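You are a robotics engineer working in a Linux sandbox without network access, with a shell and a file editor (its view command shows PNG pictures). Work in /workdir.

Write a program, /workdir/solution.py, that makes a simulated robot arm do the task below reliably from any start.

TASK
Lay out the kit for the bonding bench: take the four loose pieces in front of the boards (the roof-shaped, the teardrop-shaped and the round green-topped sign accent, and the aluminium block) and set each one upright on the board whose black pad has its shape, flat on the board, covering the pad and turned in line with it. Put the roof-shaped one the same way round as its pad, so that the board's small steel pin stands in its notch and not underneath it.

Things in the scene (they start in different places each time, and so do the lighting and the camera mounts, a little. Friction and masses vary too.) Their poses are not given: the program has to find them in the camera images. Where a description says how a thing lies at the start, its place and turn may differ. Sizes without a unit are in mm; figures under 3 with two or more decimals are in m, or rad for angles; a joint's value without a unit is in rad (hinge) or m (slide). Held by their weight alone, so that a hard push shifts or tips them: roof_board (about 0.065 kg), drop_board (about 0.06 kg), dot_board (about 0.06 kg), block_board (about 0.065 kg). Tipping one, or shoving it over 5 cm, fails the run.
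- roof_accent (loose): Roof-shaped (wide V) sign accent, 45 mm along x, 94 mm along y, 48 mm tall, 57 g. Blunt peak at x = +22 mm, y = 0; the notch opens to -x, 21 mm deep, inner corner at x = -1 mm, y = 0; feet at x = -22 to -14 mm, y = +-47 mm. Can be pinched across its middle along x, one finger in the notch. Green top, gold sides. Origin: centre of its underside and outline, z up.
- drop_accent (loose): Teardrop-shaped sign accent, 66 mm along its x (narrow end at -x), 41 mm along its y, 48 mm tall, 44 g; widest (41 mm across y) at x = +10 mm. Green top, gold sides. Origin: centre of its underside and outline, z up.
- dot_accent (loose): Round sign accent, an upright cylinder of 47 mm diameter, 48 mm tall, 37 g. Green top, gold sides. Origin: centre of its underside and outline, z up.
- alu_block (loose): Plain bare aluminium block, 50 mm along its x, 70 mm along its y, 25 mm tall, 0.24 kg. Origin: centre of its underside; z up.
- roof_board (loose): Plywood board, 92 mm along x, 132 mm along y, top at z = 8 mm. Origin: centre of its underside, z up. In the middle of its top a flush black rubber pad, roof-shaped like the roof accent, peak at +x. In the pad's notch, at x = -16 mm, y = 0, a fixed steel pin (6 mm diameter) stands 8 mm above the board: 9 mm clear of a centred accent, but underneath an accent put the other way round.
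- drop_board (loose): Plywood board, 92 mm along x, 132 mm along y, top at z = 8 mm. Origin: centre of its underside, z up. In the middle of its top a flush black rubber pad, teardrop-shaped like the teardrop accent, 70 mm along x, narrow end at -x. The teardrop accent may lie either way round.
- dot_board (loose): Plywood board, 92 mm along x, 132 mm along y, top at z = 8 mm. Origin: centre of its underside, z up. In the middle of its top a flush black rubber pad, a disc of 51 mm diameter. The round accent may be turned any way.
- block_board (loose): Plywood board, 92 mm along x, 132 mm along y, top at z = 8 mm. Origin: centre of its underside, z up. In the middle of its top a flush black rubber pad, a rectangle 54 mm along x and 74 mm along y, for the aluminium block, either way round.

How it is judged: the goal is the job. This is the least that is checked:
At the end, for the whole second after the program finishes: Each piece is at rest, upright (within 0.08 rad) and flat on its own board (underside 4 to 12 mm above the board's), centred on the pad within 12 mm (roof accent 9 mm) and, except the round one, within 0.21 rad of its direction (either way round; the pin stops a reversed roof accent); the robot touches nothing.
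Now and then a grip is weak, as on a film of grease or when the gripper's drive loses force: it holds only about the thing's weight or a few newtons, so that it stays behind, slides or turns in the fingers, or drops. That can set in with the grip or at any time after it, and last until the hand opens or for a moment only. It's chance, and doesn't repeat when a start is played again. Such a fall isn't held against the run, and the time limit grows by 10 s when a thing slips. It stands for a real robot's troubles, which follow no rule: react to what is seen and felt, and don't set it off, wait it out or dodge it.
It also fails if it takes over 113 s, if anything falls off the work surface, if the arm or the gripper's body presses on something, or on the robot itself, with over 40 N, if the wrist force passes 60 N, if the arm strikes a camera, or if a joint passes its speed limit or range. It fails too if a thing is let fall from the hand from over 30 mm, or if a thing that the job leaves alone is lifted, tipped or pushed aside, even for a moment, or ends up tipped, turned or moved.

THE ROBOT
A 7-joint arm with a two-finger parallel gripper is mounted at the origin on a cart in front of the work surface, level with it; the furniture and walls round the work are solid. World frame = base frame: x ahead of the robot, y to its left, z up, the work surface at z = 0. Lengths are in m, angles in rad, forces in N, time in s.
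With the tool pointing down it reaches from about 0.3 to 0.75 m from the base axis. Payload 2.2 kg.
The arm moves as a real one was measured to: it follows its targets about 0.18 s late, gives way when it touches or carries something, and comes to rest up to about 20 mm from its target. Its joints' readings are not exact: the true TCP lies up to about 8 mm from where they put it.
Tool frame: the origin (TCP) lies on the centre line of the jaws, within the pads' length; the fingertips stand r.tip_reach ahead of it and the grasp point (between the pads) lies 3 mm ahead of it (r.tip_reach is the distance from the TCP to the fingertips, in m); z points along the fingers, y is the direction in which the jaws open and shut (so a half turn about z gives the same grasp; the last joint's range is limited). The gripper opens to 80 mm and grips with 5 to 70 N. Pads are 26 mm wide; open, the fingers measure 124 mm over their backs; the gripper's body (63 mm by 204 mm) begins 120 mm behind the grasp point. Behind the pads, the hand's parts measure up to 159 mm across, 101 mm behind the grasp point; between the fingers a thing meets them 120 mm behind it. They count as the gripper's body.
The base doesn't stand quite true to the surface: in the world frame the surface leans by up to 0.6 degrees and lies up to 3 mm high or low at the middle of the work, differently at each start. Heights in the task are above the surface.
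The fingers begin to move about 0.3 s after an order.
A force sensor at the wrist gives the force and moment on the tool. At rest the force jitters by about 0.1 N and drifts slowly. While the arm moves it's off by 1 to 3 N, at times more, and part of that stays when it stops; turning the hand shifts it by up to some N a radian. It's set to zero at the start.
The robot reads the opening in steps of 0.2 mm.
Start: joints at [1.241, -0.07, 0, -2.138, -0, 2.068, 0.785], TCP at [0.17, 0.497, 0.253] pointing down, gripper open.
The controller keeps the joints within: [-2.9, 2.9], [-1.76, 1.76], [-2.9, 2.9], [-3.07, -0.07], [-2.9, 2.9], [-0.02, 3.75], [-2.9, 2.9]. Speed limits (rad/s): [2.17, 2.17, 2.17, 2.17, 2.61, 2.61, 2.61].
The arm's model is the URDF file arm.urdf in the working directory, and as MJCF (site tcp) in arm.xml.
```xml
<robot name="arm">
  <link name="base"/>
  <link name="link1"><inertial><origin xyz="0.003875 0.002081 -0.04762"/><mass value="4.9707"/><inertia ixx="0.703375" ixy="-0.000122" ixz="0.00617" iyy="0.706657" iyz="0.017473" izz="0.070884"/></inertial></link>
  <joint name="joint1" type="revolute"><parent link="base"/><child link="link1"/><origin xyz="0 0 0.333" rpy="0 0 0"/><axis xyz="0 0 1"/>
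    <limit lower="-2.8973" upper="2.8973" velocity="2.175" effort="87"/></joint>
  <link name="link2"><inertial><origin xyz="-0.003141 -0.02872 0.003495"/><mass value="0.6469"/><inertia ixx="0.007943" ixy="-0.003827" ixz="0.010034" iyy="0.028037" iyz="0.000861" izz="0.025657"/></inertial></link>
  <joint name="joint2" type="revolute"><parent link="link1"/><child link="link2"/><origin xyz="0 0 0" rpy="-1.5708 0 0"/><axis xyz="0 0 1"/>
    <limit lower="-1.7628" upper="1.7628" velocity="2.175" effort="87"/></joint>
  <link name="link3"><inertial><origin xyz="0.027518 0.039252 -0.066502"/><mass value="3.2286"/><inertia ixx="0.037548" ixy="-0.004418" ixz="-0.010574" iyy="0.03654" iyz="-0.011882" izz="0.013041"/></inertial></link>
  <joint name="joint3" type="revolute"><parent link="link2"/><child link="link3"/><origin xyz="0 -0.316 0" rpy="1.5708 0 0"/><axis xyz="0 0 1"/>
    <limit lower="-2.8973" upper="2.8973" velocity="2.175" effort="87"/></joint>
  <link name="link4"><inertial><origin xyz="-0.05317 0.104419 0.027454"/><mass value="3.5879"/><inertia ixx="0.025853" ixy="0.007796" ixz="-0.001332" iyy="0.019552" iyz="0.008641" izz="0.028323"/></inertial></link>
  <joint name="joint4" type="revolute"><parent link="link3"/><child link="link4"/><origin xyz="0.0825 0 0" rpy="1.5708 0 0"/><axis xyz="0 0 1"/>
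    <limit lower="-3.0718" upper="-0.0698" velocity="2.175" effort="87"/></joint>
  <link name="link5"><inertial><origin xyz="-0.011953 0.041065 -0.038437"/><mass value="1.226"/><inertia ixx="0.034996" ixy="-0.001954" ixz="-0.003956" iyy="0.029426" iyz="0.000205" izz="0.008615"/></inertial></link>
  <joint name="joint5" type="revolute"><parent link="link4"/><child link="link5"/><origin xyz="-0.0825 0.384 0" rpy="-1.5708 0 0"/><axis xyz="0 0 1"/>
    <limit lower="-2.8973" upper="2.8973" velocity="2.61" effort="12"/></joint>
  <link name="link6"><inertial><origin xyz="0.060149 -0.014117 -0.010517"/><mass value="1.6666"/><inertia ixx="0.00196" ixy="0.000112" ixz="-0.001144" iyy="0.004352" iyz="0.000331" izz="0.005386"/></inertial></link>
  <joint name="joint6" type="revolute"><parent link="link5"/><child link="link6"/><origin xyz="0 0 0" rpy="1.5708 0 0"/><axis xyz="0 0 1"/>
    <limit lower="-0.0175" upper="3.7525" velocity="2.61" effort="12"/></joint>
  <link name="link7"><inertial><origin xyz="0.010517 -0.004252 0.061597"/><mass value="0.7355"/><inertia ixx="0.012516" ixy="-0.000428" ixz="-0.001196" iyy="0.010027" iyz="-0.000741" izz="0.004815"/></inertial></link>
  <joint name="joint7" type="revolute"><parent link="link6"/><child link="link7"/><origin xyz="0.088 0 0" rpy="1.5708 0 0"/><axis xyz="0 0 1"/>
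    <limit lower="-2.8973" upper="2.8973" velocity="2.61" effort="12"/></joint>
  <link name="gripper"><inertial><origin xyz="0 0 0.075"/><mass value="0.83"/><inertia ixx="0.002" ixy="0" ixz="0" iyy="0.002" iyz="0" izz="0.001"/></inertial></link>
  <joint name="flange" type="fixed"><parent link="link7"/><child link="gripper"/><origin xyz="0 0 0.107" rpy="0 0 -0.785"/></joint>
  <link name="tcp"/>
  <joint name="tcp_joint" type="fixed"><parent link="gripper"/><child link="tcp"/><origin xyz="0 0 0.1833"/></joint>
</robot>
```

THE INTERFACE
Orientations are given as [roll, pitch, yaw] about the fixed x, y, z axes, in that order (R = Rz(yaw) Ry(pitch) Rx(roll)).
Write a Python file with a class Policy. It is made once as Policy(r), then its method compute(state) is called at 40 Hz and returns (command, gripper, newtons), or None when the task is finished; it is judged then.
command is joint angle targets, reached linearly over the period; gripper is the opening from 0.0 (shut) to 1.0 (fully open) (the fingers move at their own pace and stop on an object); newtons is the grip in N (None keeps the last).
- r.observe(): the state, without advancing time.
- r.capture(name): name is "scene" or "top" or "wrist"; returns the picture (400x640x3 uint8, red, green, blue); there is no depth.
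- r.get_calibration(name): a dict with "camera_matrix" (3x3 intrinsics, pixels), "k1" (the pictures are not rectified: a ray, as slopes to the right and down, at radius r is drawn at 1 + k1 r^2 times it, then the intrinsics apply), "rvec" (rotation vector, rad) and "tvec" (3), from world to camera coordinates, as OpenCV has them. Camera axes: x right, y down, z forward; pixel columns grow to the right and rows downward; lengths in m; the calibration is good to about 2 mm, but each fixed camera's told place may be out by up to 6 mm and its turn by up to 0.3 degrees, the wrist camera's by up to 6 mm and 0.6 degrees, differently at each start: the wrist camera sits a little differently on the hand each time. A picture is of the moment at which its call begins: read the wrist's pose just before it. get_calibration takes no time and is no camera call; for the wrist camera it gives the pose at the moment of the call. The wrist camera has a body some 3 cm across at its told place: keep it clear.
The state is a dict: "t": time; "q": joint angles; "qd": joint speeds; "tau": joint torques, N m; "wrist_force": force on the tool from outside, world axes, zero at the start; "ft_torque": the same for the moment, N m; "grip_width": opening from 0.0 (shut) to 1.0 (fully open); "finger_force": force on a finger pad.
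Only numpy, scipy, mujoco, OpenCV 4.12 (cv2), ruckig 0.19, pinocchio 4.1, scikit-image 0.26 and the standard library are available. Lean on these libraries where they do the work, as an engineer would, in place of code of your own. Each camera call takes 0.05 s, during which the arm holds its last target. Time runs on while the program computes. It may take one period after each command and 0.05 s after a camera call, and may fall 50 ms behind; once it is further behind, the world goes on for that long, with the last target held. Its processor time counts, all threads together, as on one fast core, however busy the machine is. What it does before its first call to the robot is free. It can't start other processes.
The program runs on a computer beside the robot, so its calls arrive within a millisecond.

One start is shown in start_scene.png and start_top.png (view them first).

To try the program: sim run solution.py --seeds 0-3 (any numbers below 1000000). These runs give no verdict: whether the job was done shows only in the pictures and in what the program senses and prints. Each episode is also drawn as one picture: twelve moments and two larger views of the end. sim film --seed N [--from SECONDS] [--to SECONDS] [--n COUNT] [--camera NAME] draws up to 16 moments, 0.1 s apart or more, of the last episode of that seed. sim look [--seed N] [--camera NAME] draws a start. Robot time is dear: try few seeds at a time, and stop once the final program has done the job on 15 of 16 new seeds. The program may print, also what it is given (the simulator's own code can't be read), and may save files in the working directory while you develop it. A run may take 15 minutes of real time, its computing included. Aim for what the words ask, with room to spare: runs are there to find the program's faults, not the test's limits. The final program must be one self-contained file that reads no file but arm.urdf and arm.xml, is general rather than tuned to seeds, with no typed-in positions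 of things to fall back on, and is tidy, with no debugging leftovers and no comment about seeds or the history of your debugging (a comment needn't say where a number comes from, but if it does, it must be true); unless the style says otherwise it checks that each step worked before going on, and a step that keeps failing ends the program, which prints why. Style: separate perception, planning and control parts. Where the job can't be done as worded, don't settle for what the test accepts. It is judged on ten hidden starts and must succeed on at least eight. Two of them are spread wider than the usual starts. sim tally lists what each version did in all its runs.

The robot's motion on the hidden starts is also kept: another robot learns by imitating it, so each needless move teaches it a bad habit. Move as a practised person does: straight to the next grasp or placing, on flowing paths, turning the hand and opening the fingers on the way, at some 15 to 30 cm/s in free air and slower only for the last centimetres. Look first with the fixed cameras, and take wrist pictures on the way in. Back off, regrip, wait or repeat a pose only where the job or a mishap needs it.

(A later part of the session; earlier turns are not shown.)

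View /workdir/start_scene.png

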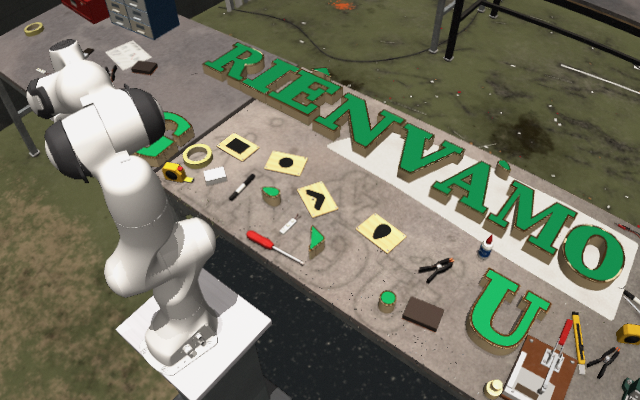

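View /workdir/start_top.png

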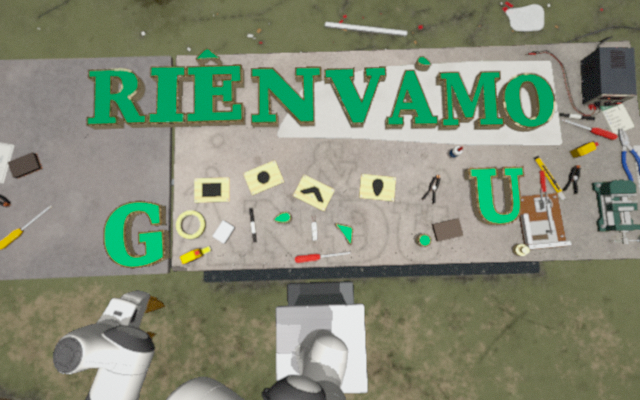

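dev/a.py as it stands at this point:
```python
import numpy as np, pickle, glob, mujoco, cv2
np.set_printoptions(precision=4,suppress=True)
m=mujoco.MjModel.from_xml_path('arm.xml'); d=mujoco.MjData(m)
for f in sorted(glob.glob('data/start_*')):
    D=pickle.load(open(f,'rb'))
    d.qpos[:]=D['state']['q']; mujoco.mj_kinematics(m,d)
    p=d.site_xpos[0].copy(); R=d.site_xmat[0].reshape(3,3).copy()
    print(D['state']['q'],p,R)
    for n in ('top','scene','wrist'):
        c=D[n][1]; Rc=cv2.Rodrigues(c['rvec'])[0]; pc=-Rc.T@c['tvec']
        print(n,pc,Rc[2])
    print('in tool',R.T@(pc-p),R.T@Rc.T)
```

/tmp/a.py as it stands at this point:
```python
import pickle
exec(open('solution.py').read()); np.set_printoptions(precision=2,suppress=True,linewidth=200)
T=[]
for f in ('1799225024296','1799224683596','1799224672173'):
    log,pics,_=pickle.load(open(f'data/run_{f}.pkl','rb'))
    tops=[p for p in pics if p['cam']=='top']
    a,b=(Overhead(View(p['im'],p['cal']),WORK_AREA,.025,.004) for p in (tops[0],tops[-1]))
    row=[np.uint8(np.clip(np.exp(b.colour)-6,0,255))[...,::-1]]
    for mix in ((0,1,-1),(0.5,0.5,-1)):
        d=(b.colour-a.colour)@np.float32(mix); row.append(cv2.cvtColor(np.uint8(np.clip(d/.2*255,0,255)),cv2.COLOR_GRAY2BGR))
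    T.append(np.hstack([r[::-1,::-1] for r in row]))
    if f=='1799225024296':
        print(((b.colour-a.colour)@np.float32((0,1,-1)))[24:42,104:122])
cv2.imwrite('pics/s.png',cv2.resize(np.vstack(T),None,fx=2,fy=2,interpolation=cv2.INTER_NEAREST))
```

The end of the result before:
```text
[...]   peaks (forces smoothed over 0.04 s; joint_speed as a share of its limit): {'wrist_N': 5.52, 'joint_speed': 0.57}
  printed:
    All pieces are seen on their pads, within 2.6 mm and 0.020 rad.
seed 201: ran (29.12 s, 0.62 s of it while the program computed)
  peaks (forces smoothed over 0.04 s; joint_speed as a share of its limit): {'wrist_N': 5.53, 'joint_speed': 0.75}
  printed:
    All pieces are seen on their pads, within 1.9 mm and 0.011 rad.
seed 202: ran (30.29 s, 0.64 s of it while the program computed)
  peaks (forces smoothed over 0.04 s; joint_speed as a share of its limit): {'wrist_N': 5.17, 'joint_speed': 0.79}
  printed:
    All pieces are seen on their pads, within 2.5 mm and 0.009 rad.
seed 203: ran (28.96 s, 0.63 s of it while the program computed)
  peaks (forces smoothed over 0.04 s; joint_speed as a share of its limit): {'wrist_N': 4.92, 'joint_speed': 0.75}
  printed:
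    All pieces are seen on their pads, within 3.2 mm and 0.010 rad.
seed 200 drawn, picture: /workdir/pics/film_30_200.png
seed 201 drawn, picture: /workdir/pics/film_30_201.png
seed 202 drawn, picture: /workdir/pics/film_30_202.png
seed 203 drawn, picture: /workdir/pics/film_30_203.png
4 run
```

```bash
cd /workdir && cat > dev/ends.py <<'EOF'
import cv2,sys,numpy as np
T=[]
for f in sys.argv[1:]:
    im=cv2.imread(f); w=im[675:,:600]; t=cv2.resize(im[800:1000,680:1130],None,fx=2.25,fy=2.25,interpolation=cv2.INTER_CUBIC)
    r=np.hstack([w[:450],t[:450]]); cv2.putText(r,f[-7:-4],(5,45),0,1,(0,0,255),2); T.append(r)
cv2.imwrite('pics/ends.png',np.vstack(T))
EOF
python3 dev/ends.py pics/film_30_20[0-3].png
```

View /workdir/pics/ends.png

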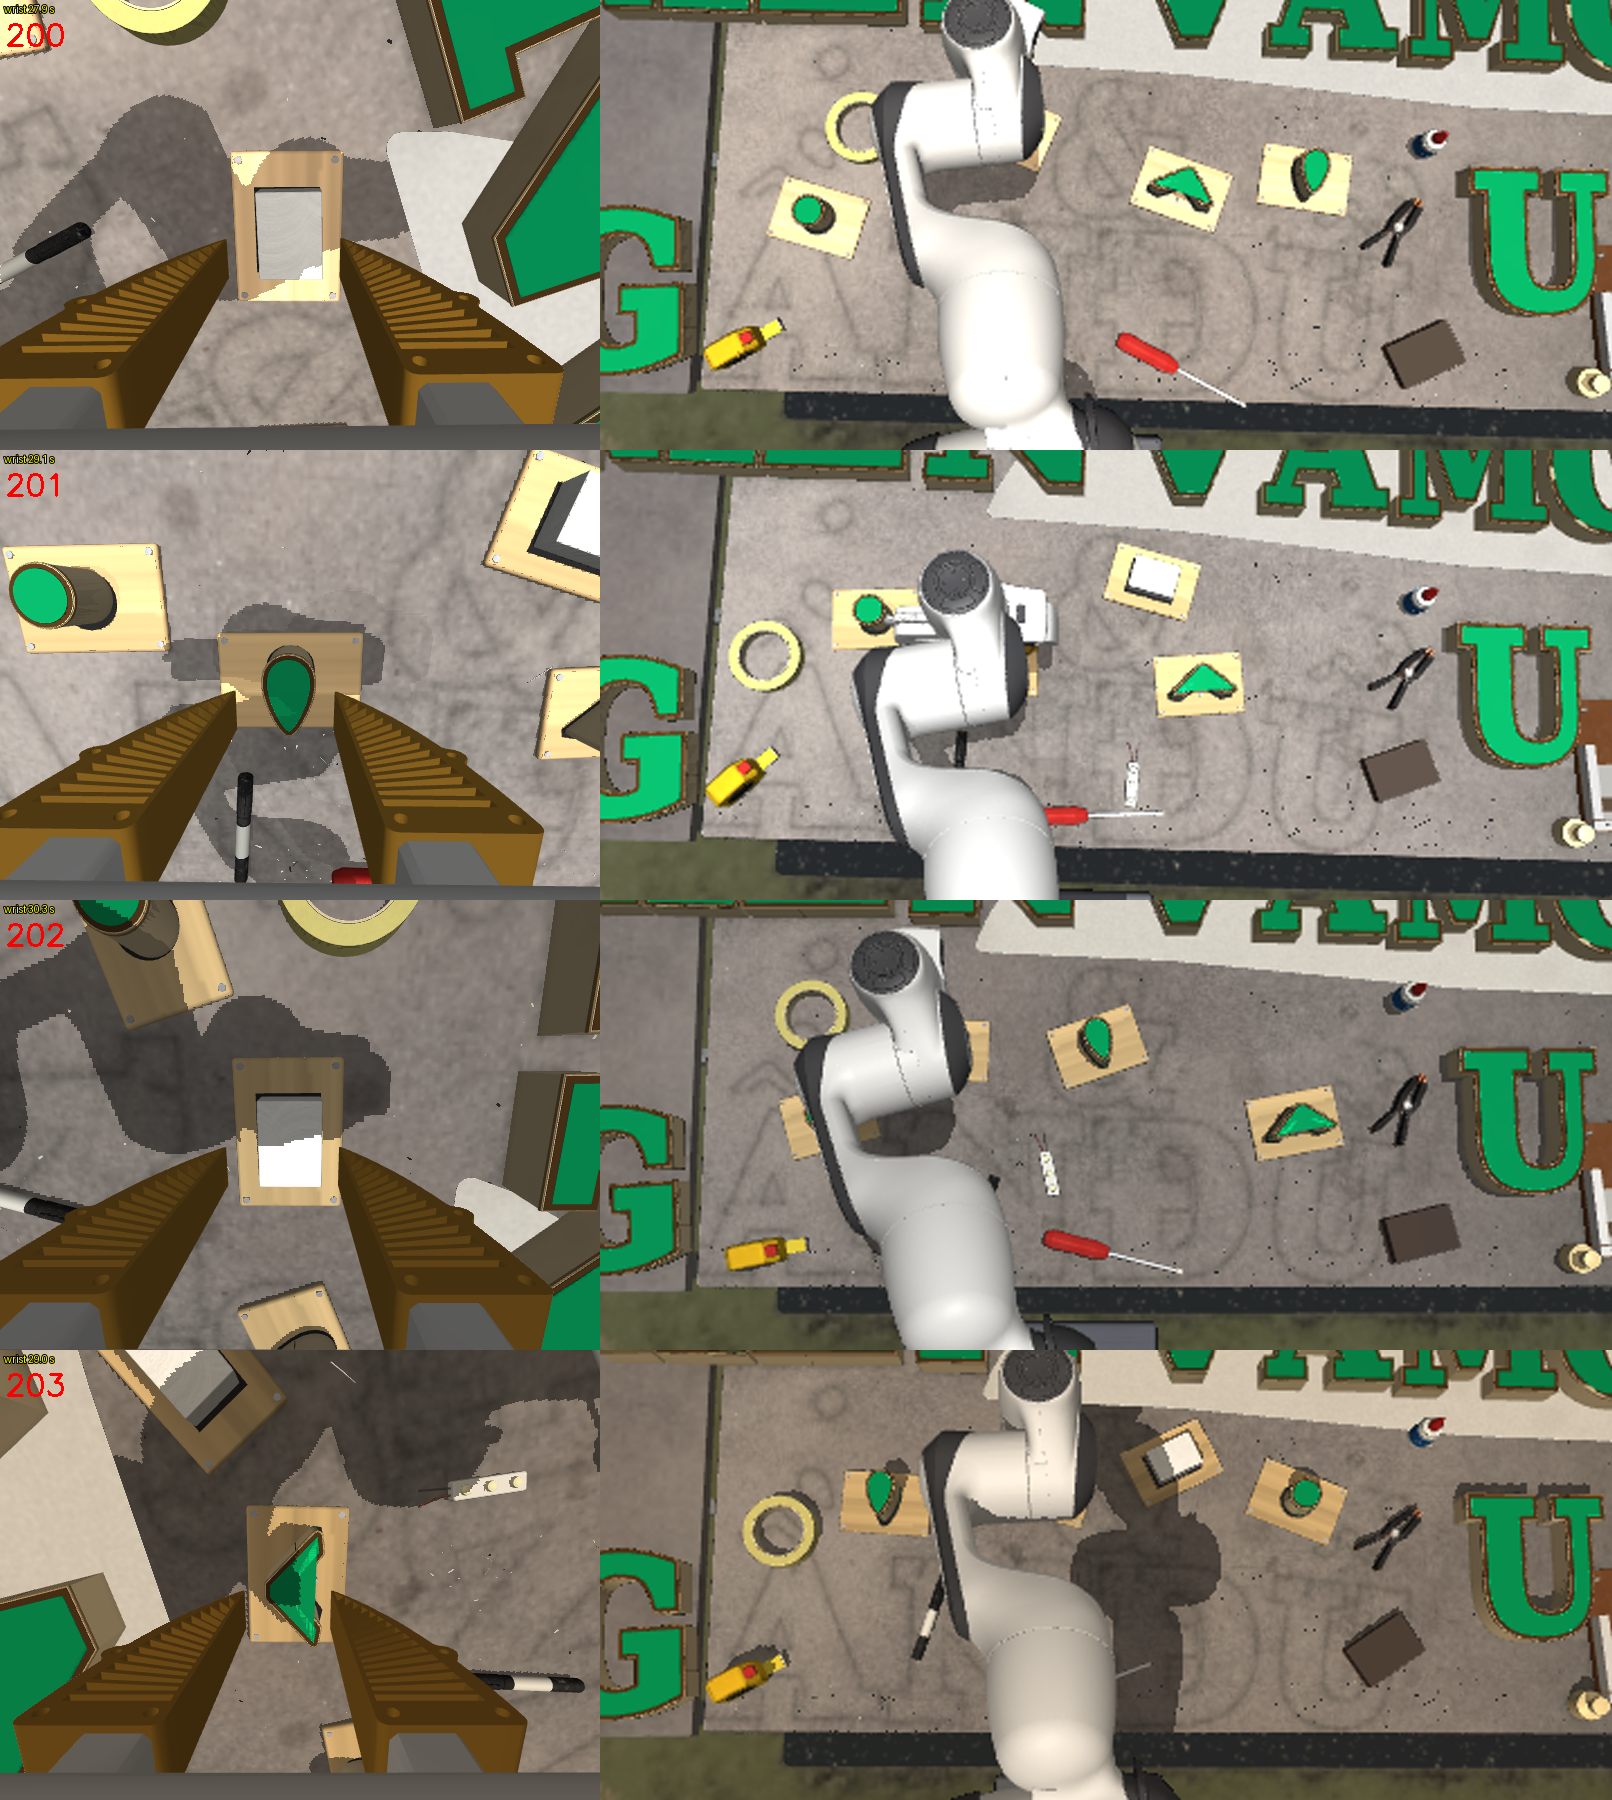

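```bash
cd /workdir && sim run solution.py --seeds 204-207 && python3 dev/ends.py pics/film_*_20[4-7].png
```

View /workdir/pics/ends.png

```text
seed 204: ran (26.21 s, 0.58 s of it while the program computed)
  peaks (forces smoothed over 0.04 s; joint_speed as a share of its limit): {'wrist_N': 5.34, 'joint_speed': 0.53}
  printed:
    All pieces are seen on their pads, within 2.1 mm and 0.004 rad.
seed 205: ran (28.12 s, 0.59 s of it while the program computed)
  peaks (forces smoothed over 0.04 s; joint_speed as a share of its limit): {'wrist_N': 4.89, 'joint_speed': 0.56}
  printed:
    All pieces are seen on their pads, within 3.4 mm and 0.013 rad.
seed 206: ran (30.79 s, 0.59 s of it while the program computed)
  peaks (forces smoothed over 0.04 s; joint_speed as a share of its limit): {'wrist_N': 5.02, 'joint_speed': 0.7}
  printed:
    All pieces are seen on their pads, within 3.5 mm and 0.013 rad.
seed 207: ran (30.37 s, 0.59 s of it while the program computed)
  peaks (forces smoothed over 0.04 s; joint_speed as a share of its limit): {'wrist_N': 5.65, 'joint_speed': 0.64}
  printed:
    All pieces are seen on their pads, within 2.0 mm and 0.007 rad.
seed 204 drawn, picture: /workdir/pics/film_34_204.png
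seed 205 drawn, picture: /workdir/pics/film_34_205.png
seed 206 drawn, picture: /workdir/pics/film_34_206.png
seed 207 drawn, picture: /workdir/pics/film_34_207.png
4 run
```

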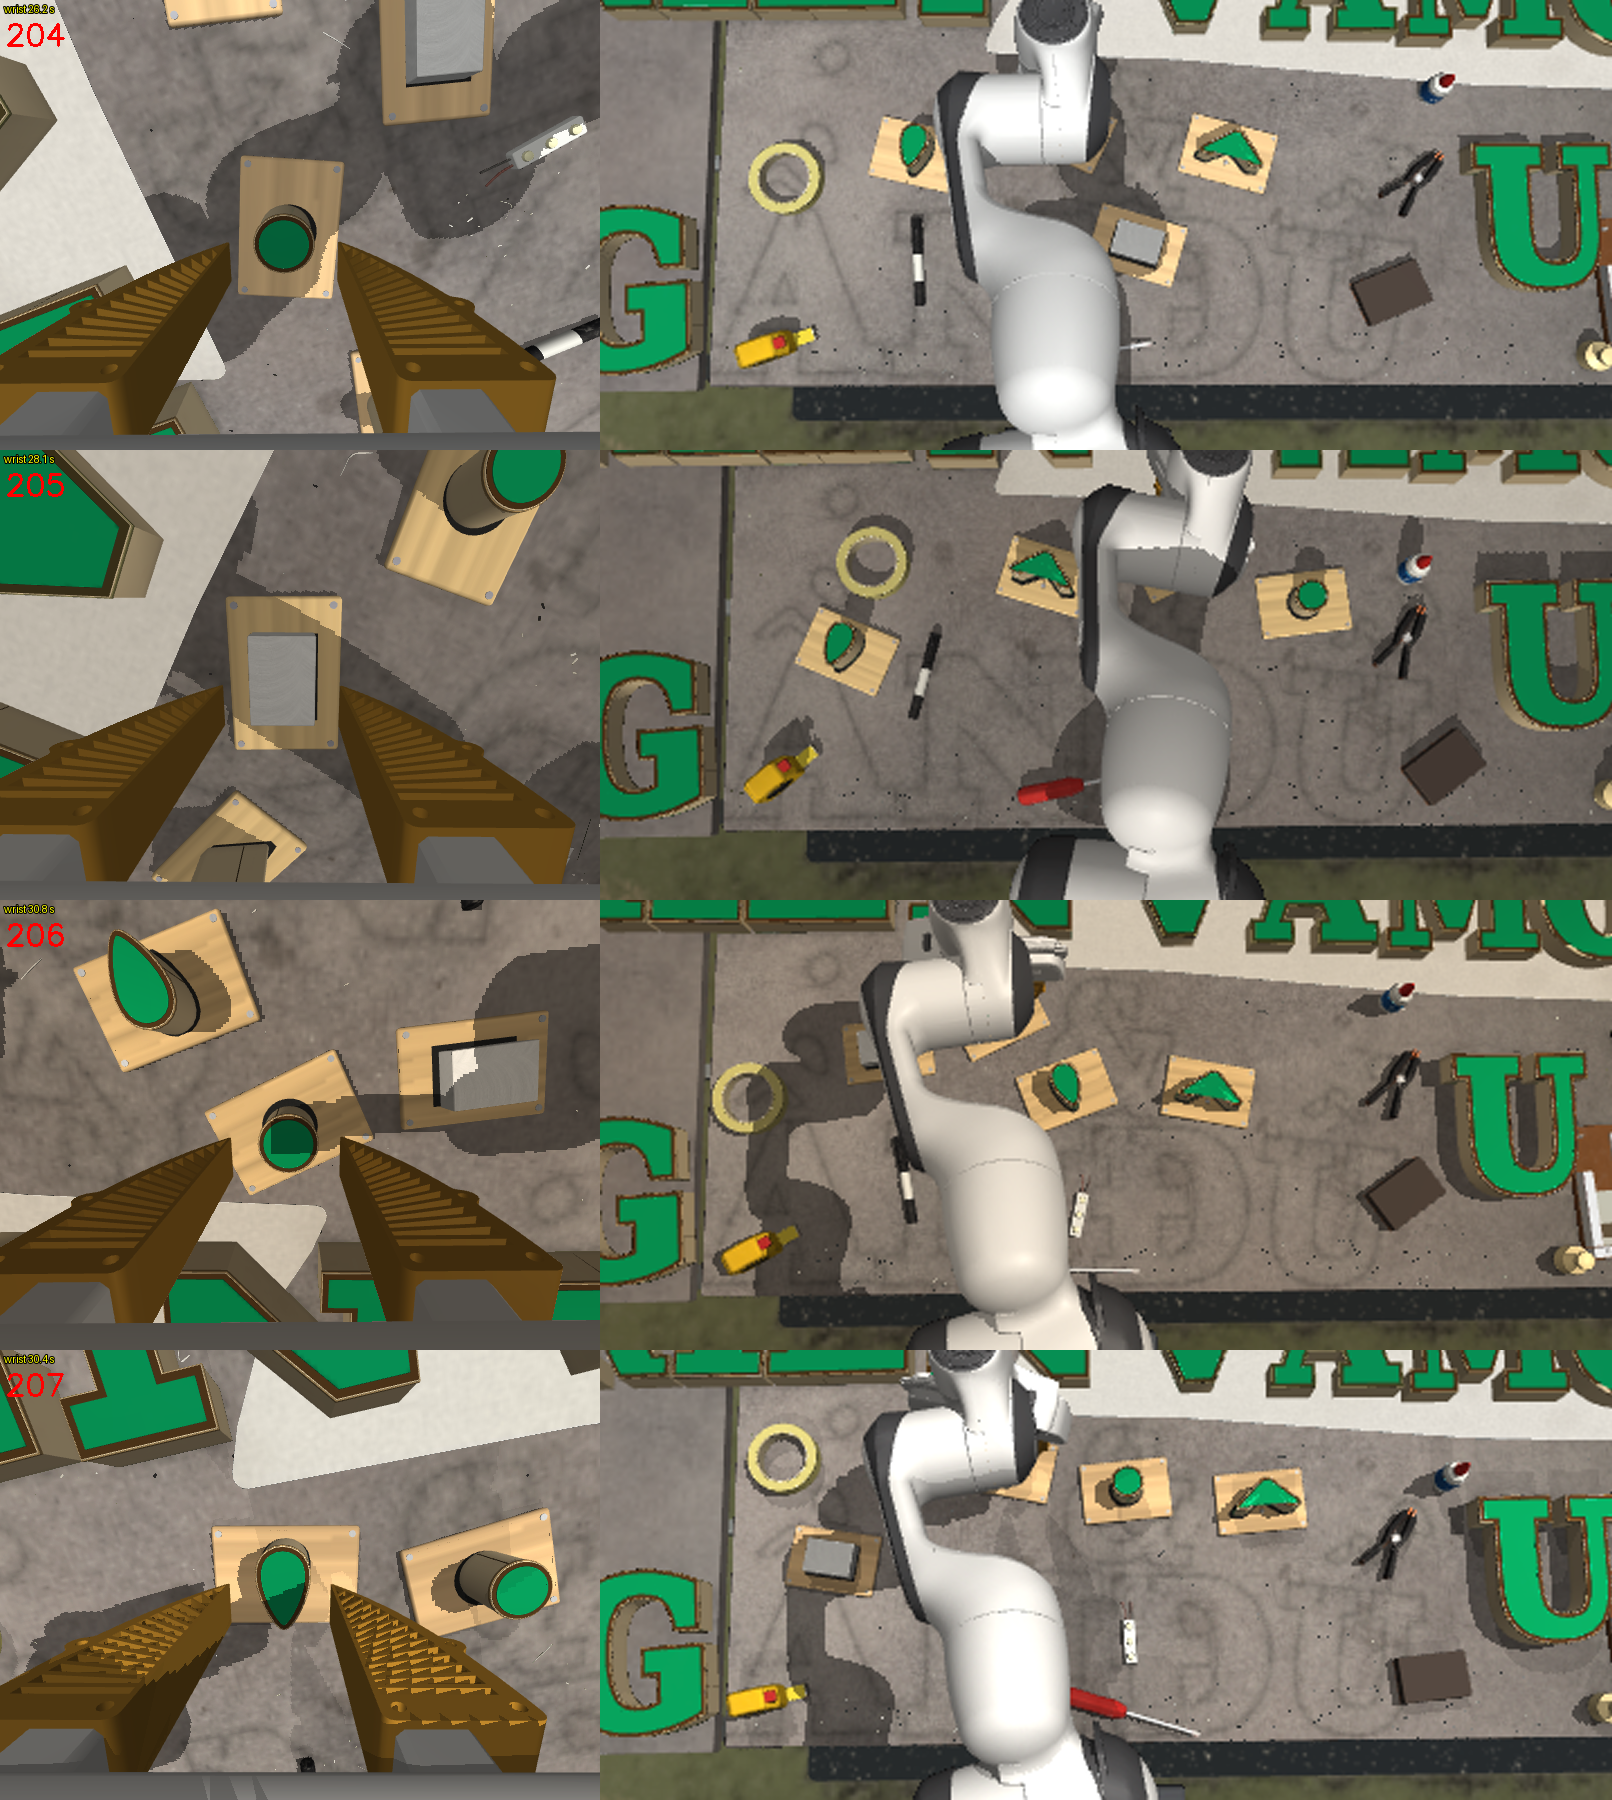

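```bash
cd /workdir && sim run solution.py --seeds 208-211 && python3 dev/ends.py pics/film_*_20[89].png pics/film_*_21[01].png
```

View /workdir/pics/ends.png

```text
seed 208: ran (28.72 s, 0.62 s of it while the program computed)
  peaks (forces smoothed over 0.04 s; joint_speed as a share of its limit): {'wrist_N': 5.73, 'joint_speed': 0.58}
  printed:
    All pieces are seen on their pads, within 2.6 mm and 0.010 rad.
seed 209: ran (27.09 s, 0.62 s of it while the program computed)
  peaks (forces smoothed over 0.04 s; joint_speed as a share of its limit): {'wrist_N': 5.29, 'joint_speed': 0.64}
  printed:
    All pieces are seen on their pads, within 2.3 mm and 0.014 rad.
seed 210: ran (28.39 s, 0.64 s of it while the program computed)
  peaks (forces smoothed over 0.04 s; joint_speed as a share of its limit): {'wrist_N': 4.32, 'joint_speed': 0.68}
  printed:
    All pieces are seen on their pads, within 3.1 mm and 0.008 rad.
seed 211: ran (24.97 s, 0.62 s of it while the program computed)
  peaks (forces smoothed over 0.04 s; joint_speed as a share of its limit): {'wrist_N': 5.2, 'joint_speed': 0.58}
  printed:
    All pieces are seen on their pads, within 3.7 mm and 0.006 rad.
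seed 208 drawn, picture: /workdir/pics/film_38_208.png
seed 209 drawn, picture: /workdir/pics/film_38_209.png
seed 210 drawn, picture: /workdir/pics/film_38_210.png
seed 211 drawn, picture: /workdir/pics/film_38_211.png
4 run
```

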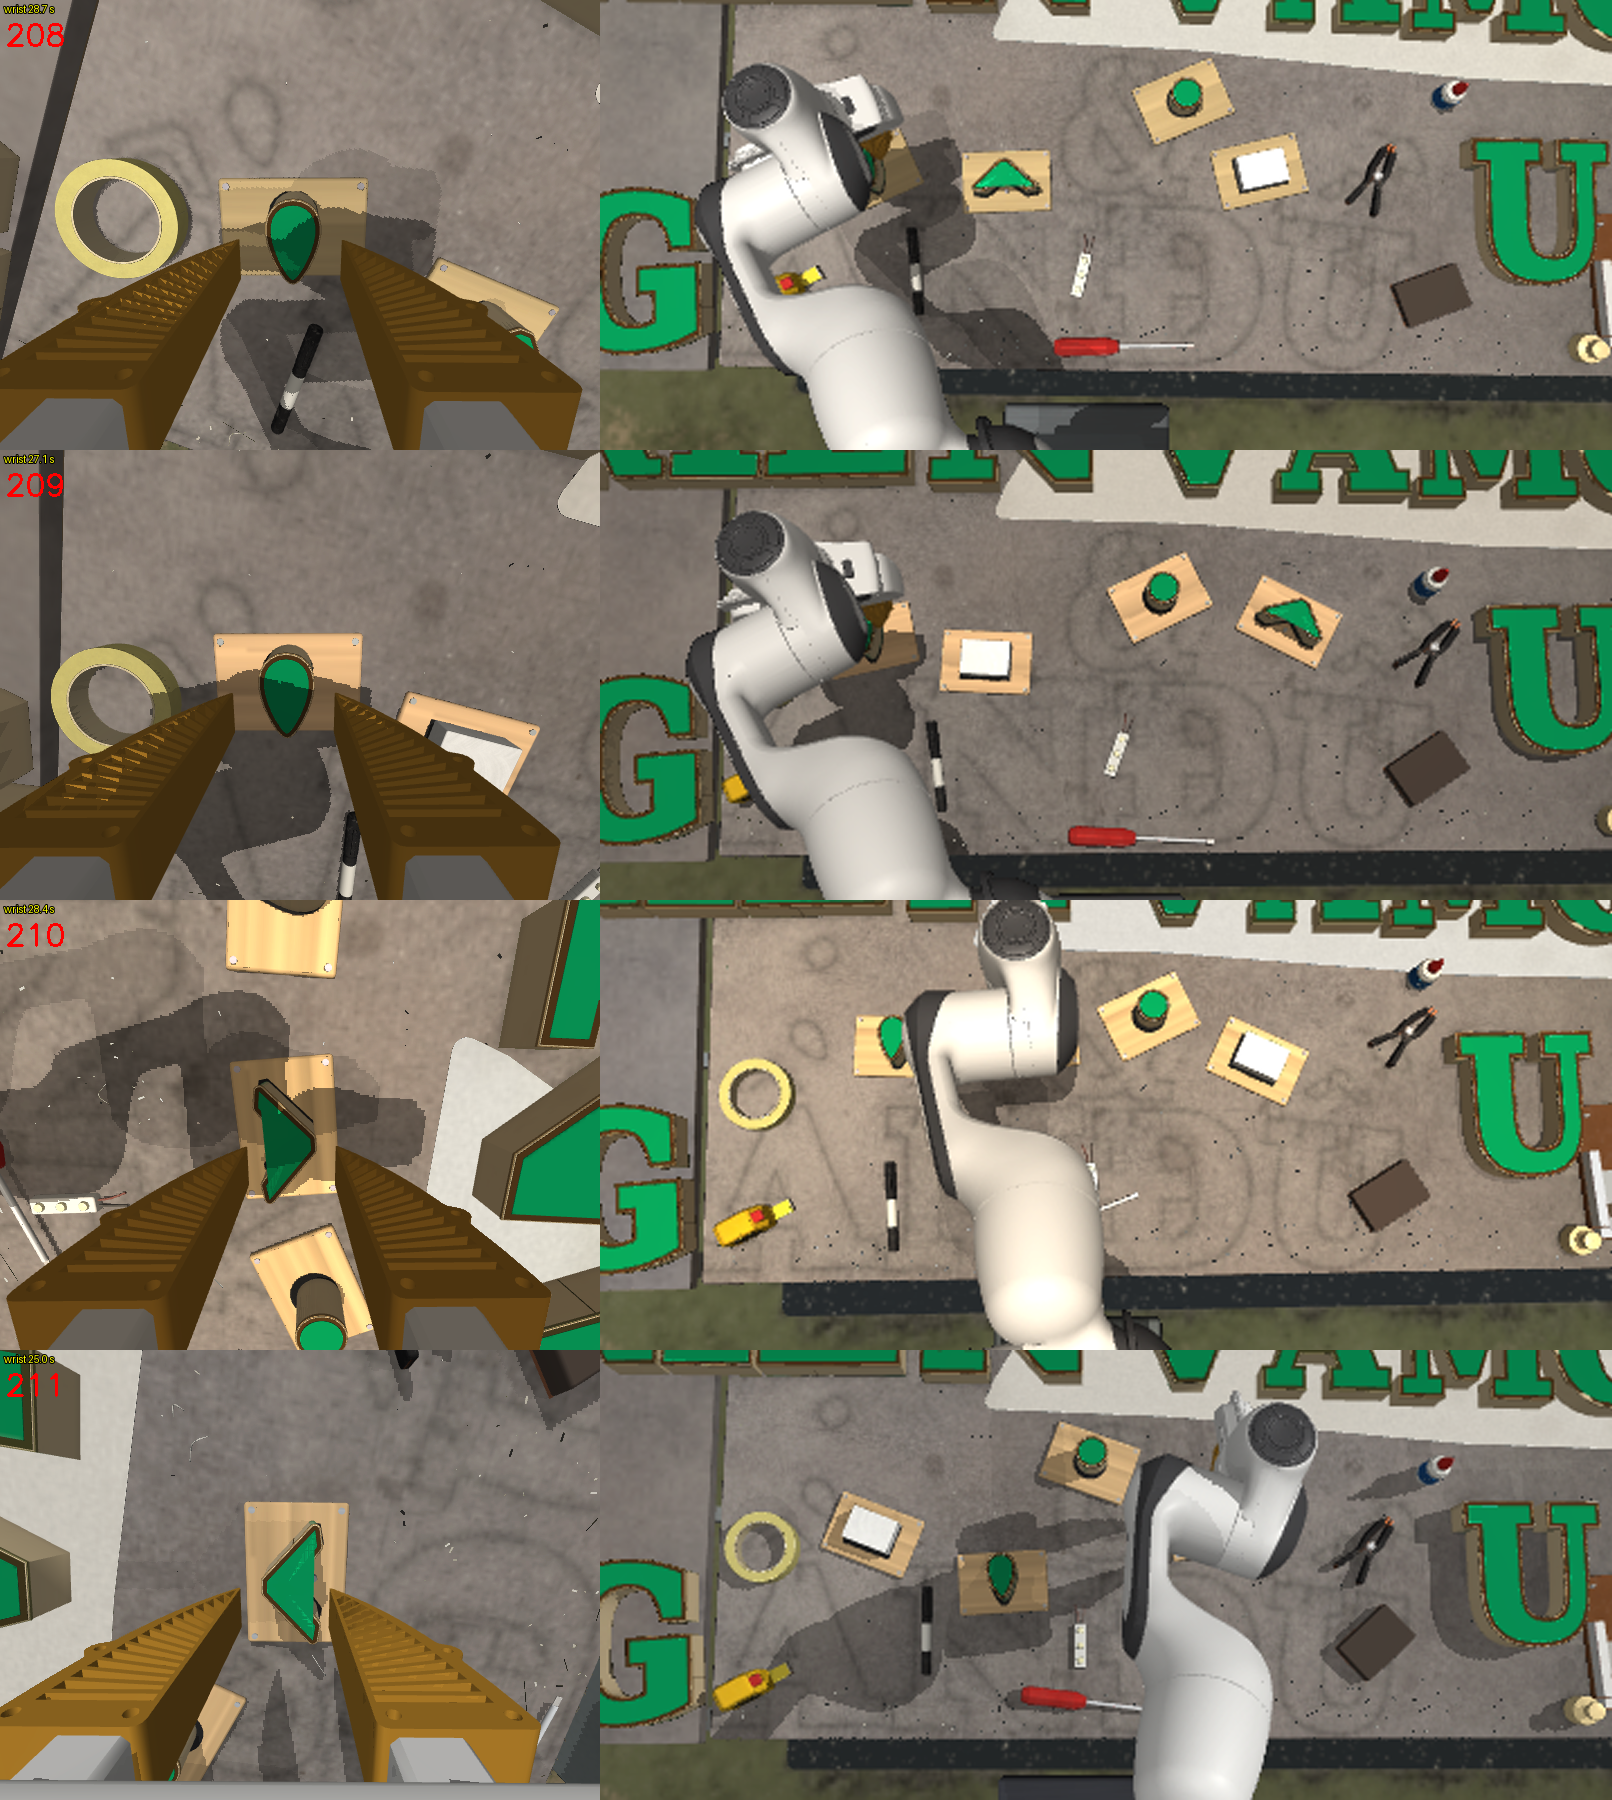

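```bash
cd /workdir && sim run solution.py --seeds 212-215 && python3 dev/ends.py pics/film_*_21[2-5].png; sim tally; md5sum solution.py
```

View /workdir/pics/ends.png

```text
seed 212: ran (28.1 s, 0.6 s of it while the program computed)
  peaks (forces smoothed over 0.04 s; joint_speed as a share of its limit): {'wrist_N': 4.77, 'joint_speed': 0.8}
  printed:
    All pieces are seen on their pads, within 3.9 mm and 0.006 rad.
seed 213: ran (29.08 s, 0.61 s of it while the program computed)
  peaks (forces smoothed over 0.04 s; joint_speed as a share of its limit): {'wrist_N': 4.27, 'joint_speed': 0.66}
  printed:
    All pieces are seen on their pads, within 2.5 mm and 0.015 rad.
seed 214: ran (29.28 s, 0.58 s of it while the program computed)
  peaks (forces smoothed over 0.04 s; joint_speed as a share of its limit): {'wrist_N': 6.67, 'joint_speed': 0.8}
  printed:
    All pieces are seen on their pads, within 3.0 mm and 0.007 rad.
seed 215: ran (28.64 s, 0.59 s of it while the program computed)
  peaks (forces smoothed over 0.04 s; joint_speed as a share of its limit): {'wrist_N': 4.64, 'joint_speed': 0.61}
  printed:
    All pieces are seen on their pads, within 1.3 mm and 0.011 rad.
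seed 212 drawn, picture: /workdir/pics/film_42_212.png
seed 213 drawn, picture: /workdir/pics/film_42_213.png
seed 214 drawn, picture: /workdir/pics/film_42_214.png
seed 215 drawn, picture: /workdir/pics/film_42_215.png
4 run
versions 1-1: 2 runs
version 2, dev/probe1.py: 1 runs, on seeds 1; peak wrist force 9 N, highest fall 0 mm, largest shift of a thing to be left alone 0 mm
version 3, dev/traced.py: 1 runs, on seeds 1; peak wrist force 5 N, highest fall 0 mm, largest shift of a thing to be left alone 0 mm
version 4, dev/traced.py: 6 runs, on seeds 2-7; peak wrist force 8 N, highest fall 23 mm, largest shift of a thing to be left alone 0 mm
version 5, dev/traced.py: 4 runs, on seeds 5,7,102,111; peak wrist force 6 N, highest fall 0 mm, largest shift of a thing to be left alone 0 mm
version 6, dev/faults.py: 3 runs, on seeds 10-12; peak wrist force 4 N, highest fall 61 mm, largest shift of a thing to be left alone 0 mm
version 7, dev/faults.py: 3 runs, on seeds 10-12; peak wrist force 5 N, highest fall 75 mm, largest shift of a thing to be left alone 0 mm
version 8, dev/faults.py: 2 runs, on seeds 11-12; peak wrist force 5 N, highest fall 42 mm, largest shift of a thing to be left alone 43 mm
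version 9, dev/faults.py: 1 runs, on seeds 11; peak wrist force 5 N, highest fall 30 mm, largest shift of a thing to be left alone 0 mm
version 10, dev/faults.py: 1 runs, on seeds 13; peak wrist force 8 N, highest fall 0 mm, largest shift of a thing to be left alone 0 mm
version 11, dev/faults.py: 1 runs, on seeds 13; peak wrist force 5 N, highest fall 32 mm, largest shift of a thing to be left alone 38 mm
version 12, dev/faults.py: 1 runs, on seeds 14; peak wrist force 8 N, highest fall 0 mm, largest shift of a thing to be left alone 0 mm
version 13, solution.py as it stands: 16 runs, on seeds 200-215; peak wrist force 7 N, highest fall 1 mm, largest shift of a thing to be left alone 0 mm
a9708397841e02dab414357cd229846d  solution.py
```

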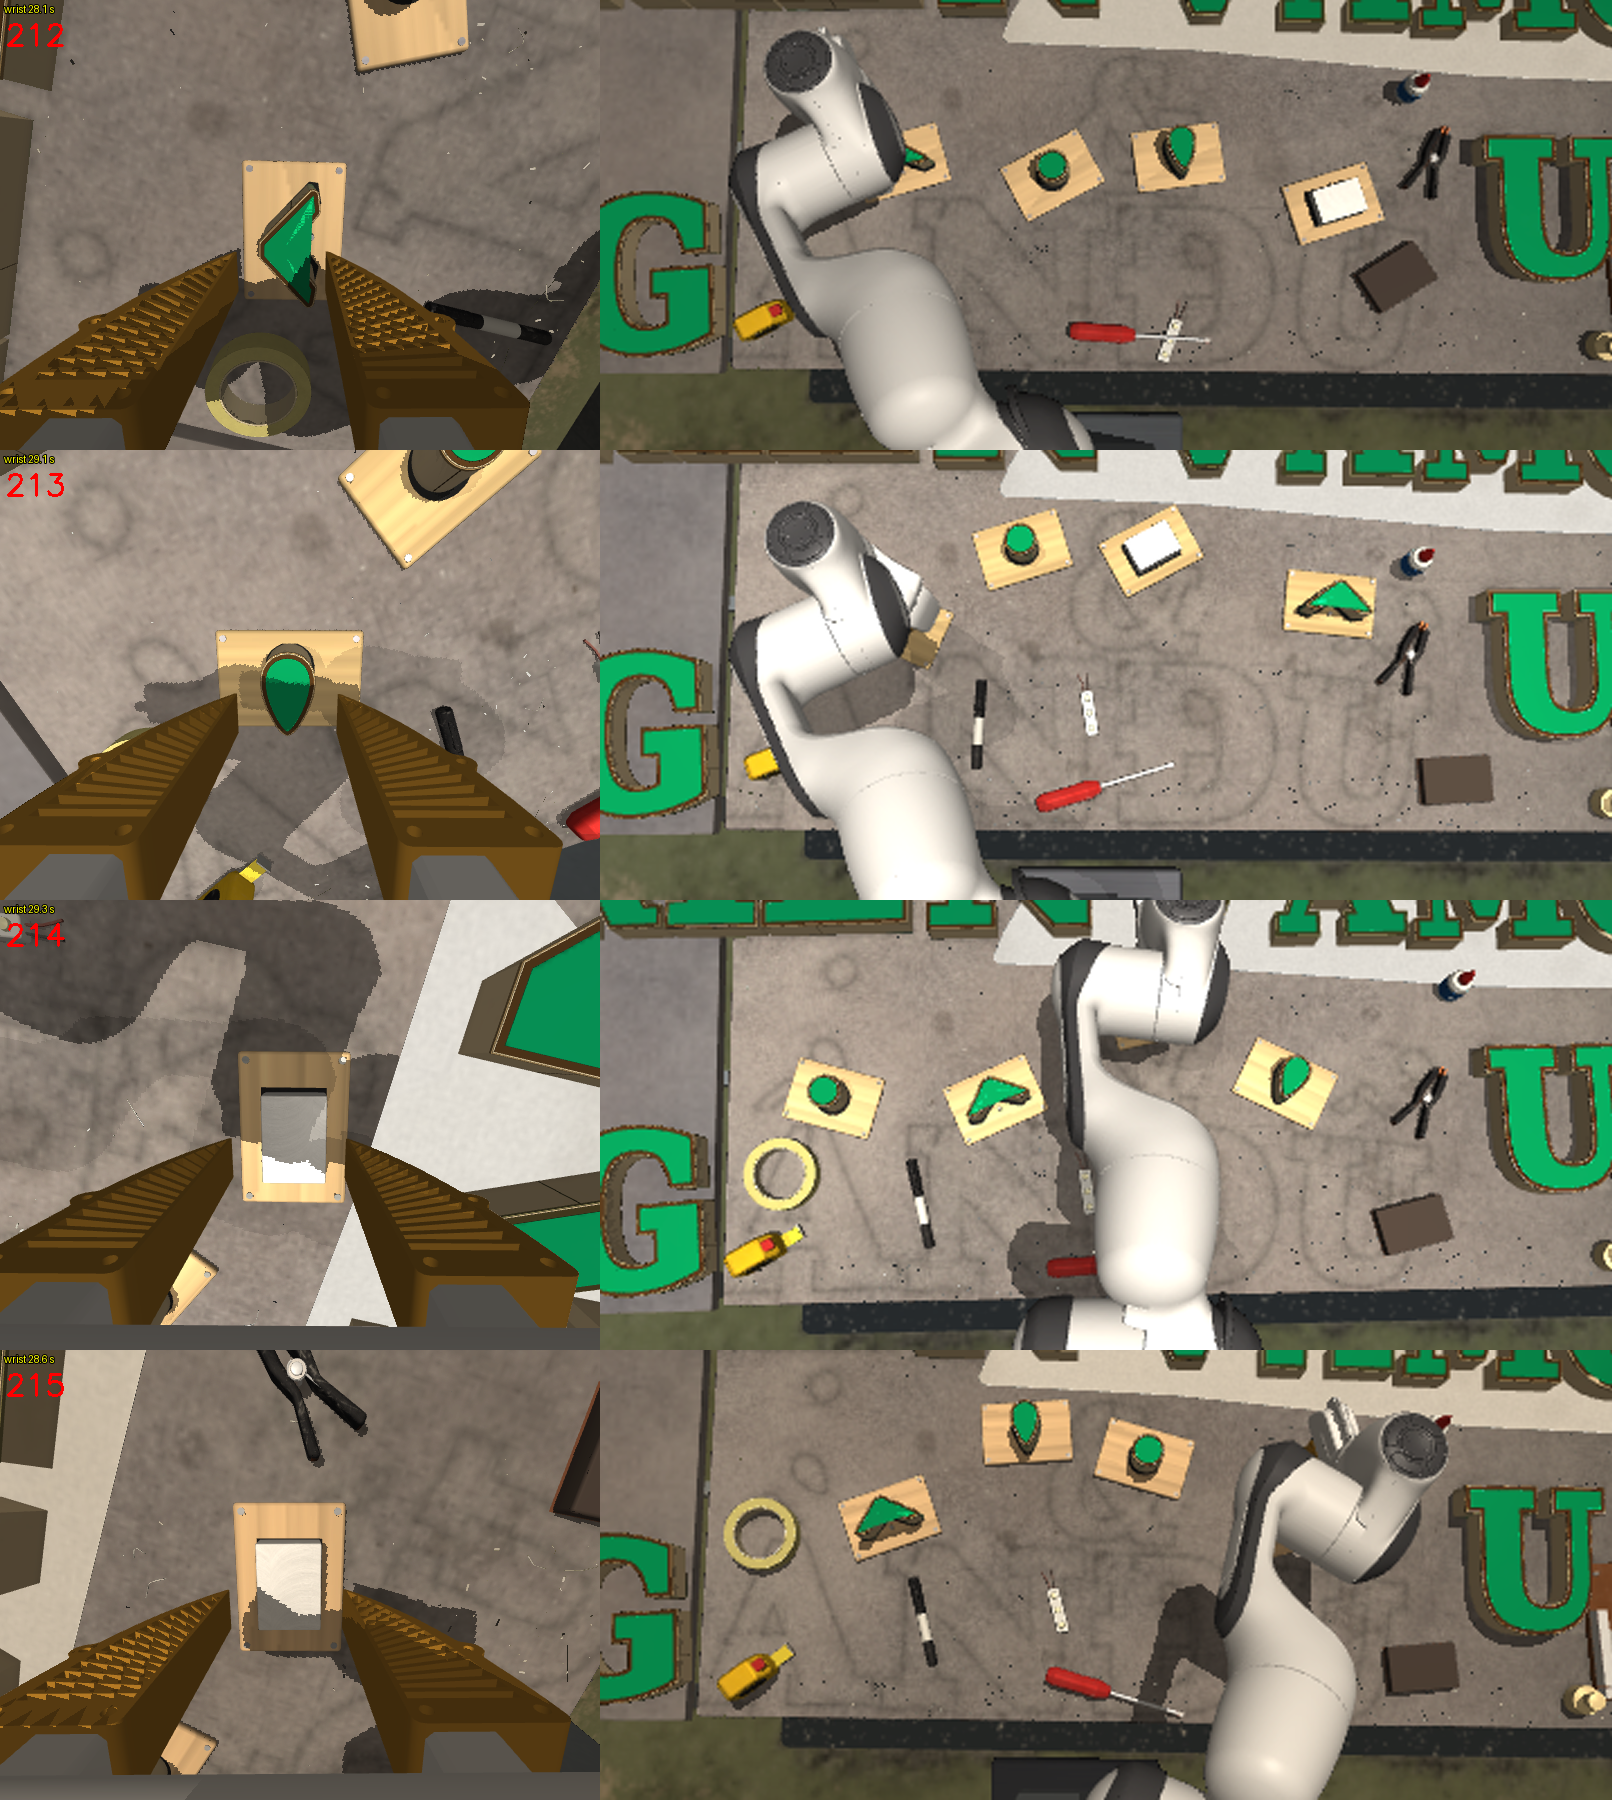

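```bash
cd /workdir && cat > /tmp/a.py <<'EOF'
import pickle
exec(open('solution.py').read())
rows=[]
for f in ('1799225081530','1799225462437'):
    log,pics,_=pickle.load(open(f'data/run_{f}.pkl','rb'))
    tops=[p for p in pics if p['cam']=='top']
    print(f,[round(p['st']['t'],1) for p in tops])
    r=[]
    for p in (tops[0],tops[-1]):
        b=Overhead(View(p['im'],p['cal']),(.25,.75,-.5,.55),.01,.0015)
        r.append(np.ascontiguousarray(np.uint8(np.clip(np.exp(b.colour)-6,0,255))[::-1,::-1,::-1]))
    r.append(cv2.addWeighted(r[0],.5,r[1],.5,0)); rows.append(np.hstack(r))
cv2.imwrite('pics/s.png',np.vstack(rows))
EOF
python3 /tmp/a.py
```

View /workdir/pics/s.png

```text
1799225081530 [0.0, 61.1]
1799225462437 [0.0, 13.7, 14.8, 16.3, 18.3, 30.9, 57.9]
```

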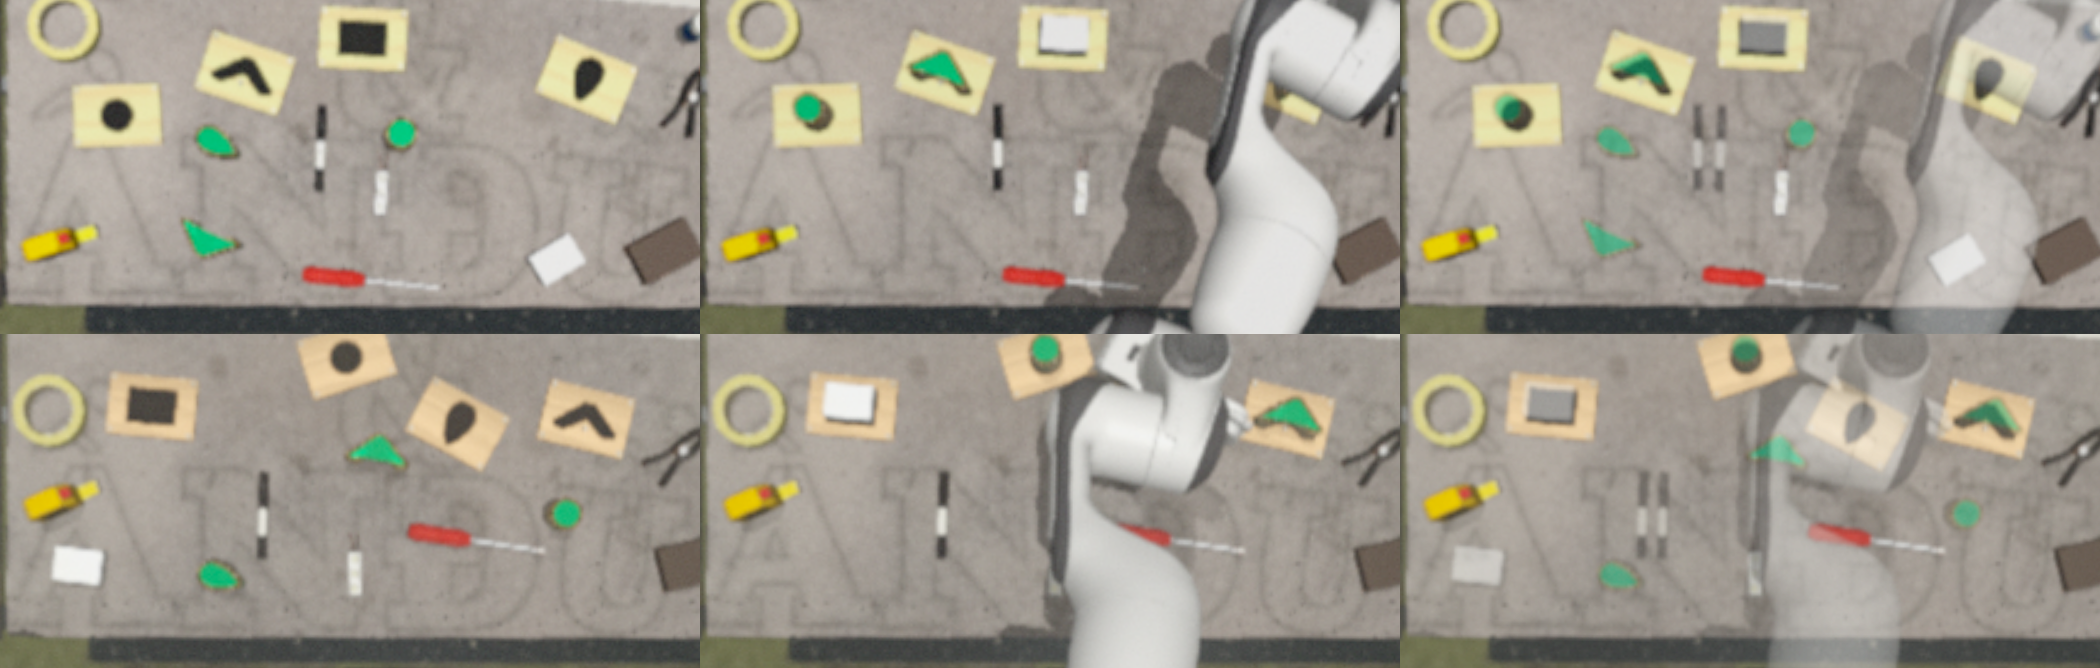

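```bash
cd /workdir && cat > /tmp/a.py <<'EOF'
import pickle
exec(open('solution.py').read())
rows=[]
for f,area,ts in (('1799225462437',(.36,.62,0.0,.26),(0,13.2,13.5,14.6,18.3,30.9,57.9)),('1799225081530',(.40,.66,-.04,.22),(0,16.5,16.9,18,32.5,33.0,34.2))):
    log,pics,_=pickle.load(open(f'data/run_{f}.pkl','rb')); r=[]
    ok=[p for p in pics if p['cam']=='top' or 'camera' in p]
    for t in ts:
        p=min(ok,key=lambda p:abs(p['st']['t']-t))
        b=Overhead(View(p['im'],p['cal'],p.get('camera')),area,.008,.001)
        im=np.ascontiguousarray(np.uint8(np.clip(np.exp(b.colour)-6,0,255))[::-1,::-1,::-1])[:260,:260].copy()
        cv2.putText(im,f"{p['cam']} {p['st']['t']:.1f}",(3,15),0,.5,(0,0,255),2); cv2.line(im,(105,0),(105,260),(0,255,255)); r.append(im)
    rows.append(np.hstack(r))
cv2.imwrite('pics/s.png',np.vstack(rows))
EOF
python3 /tmp/a.py
```

View /workdir/pics/s.png

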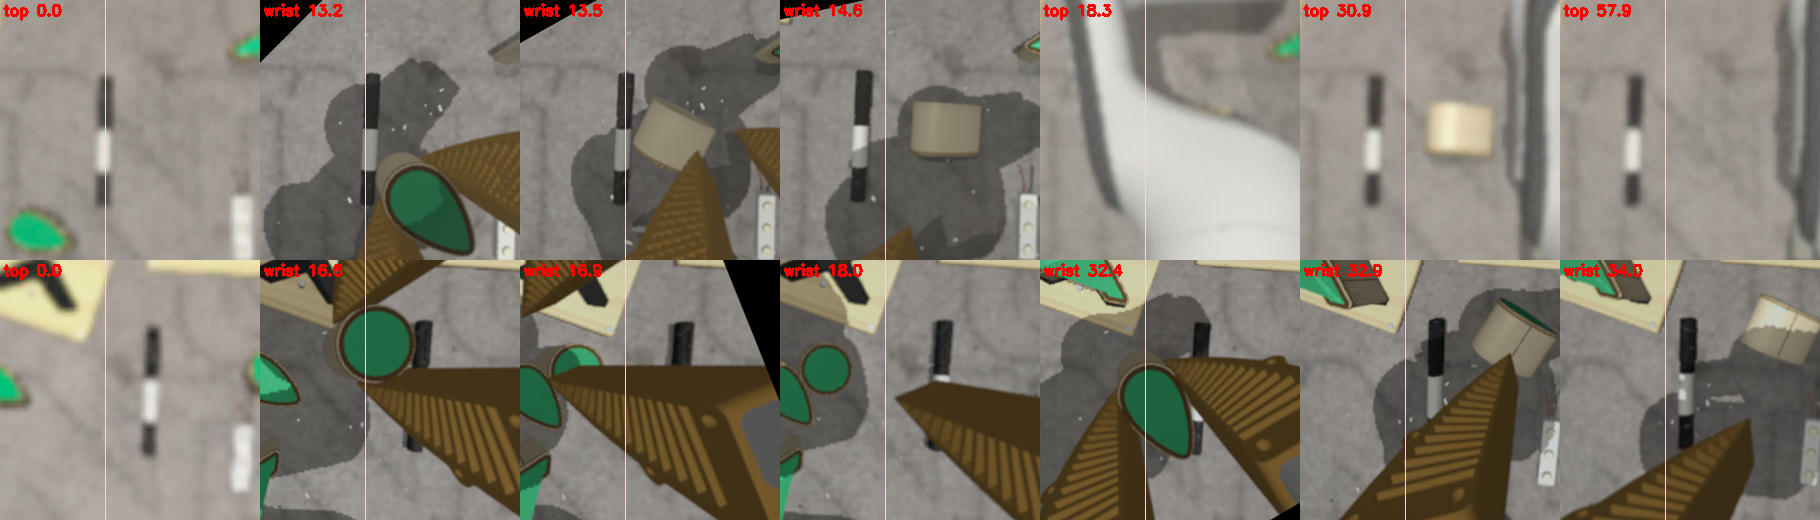

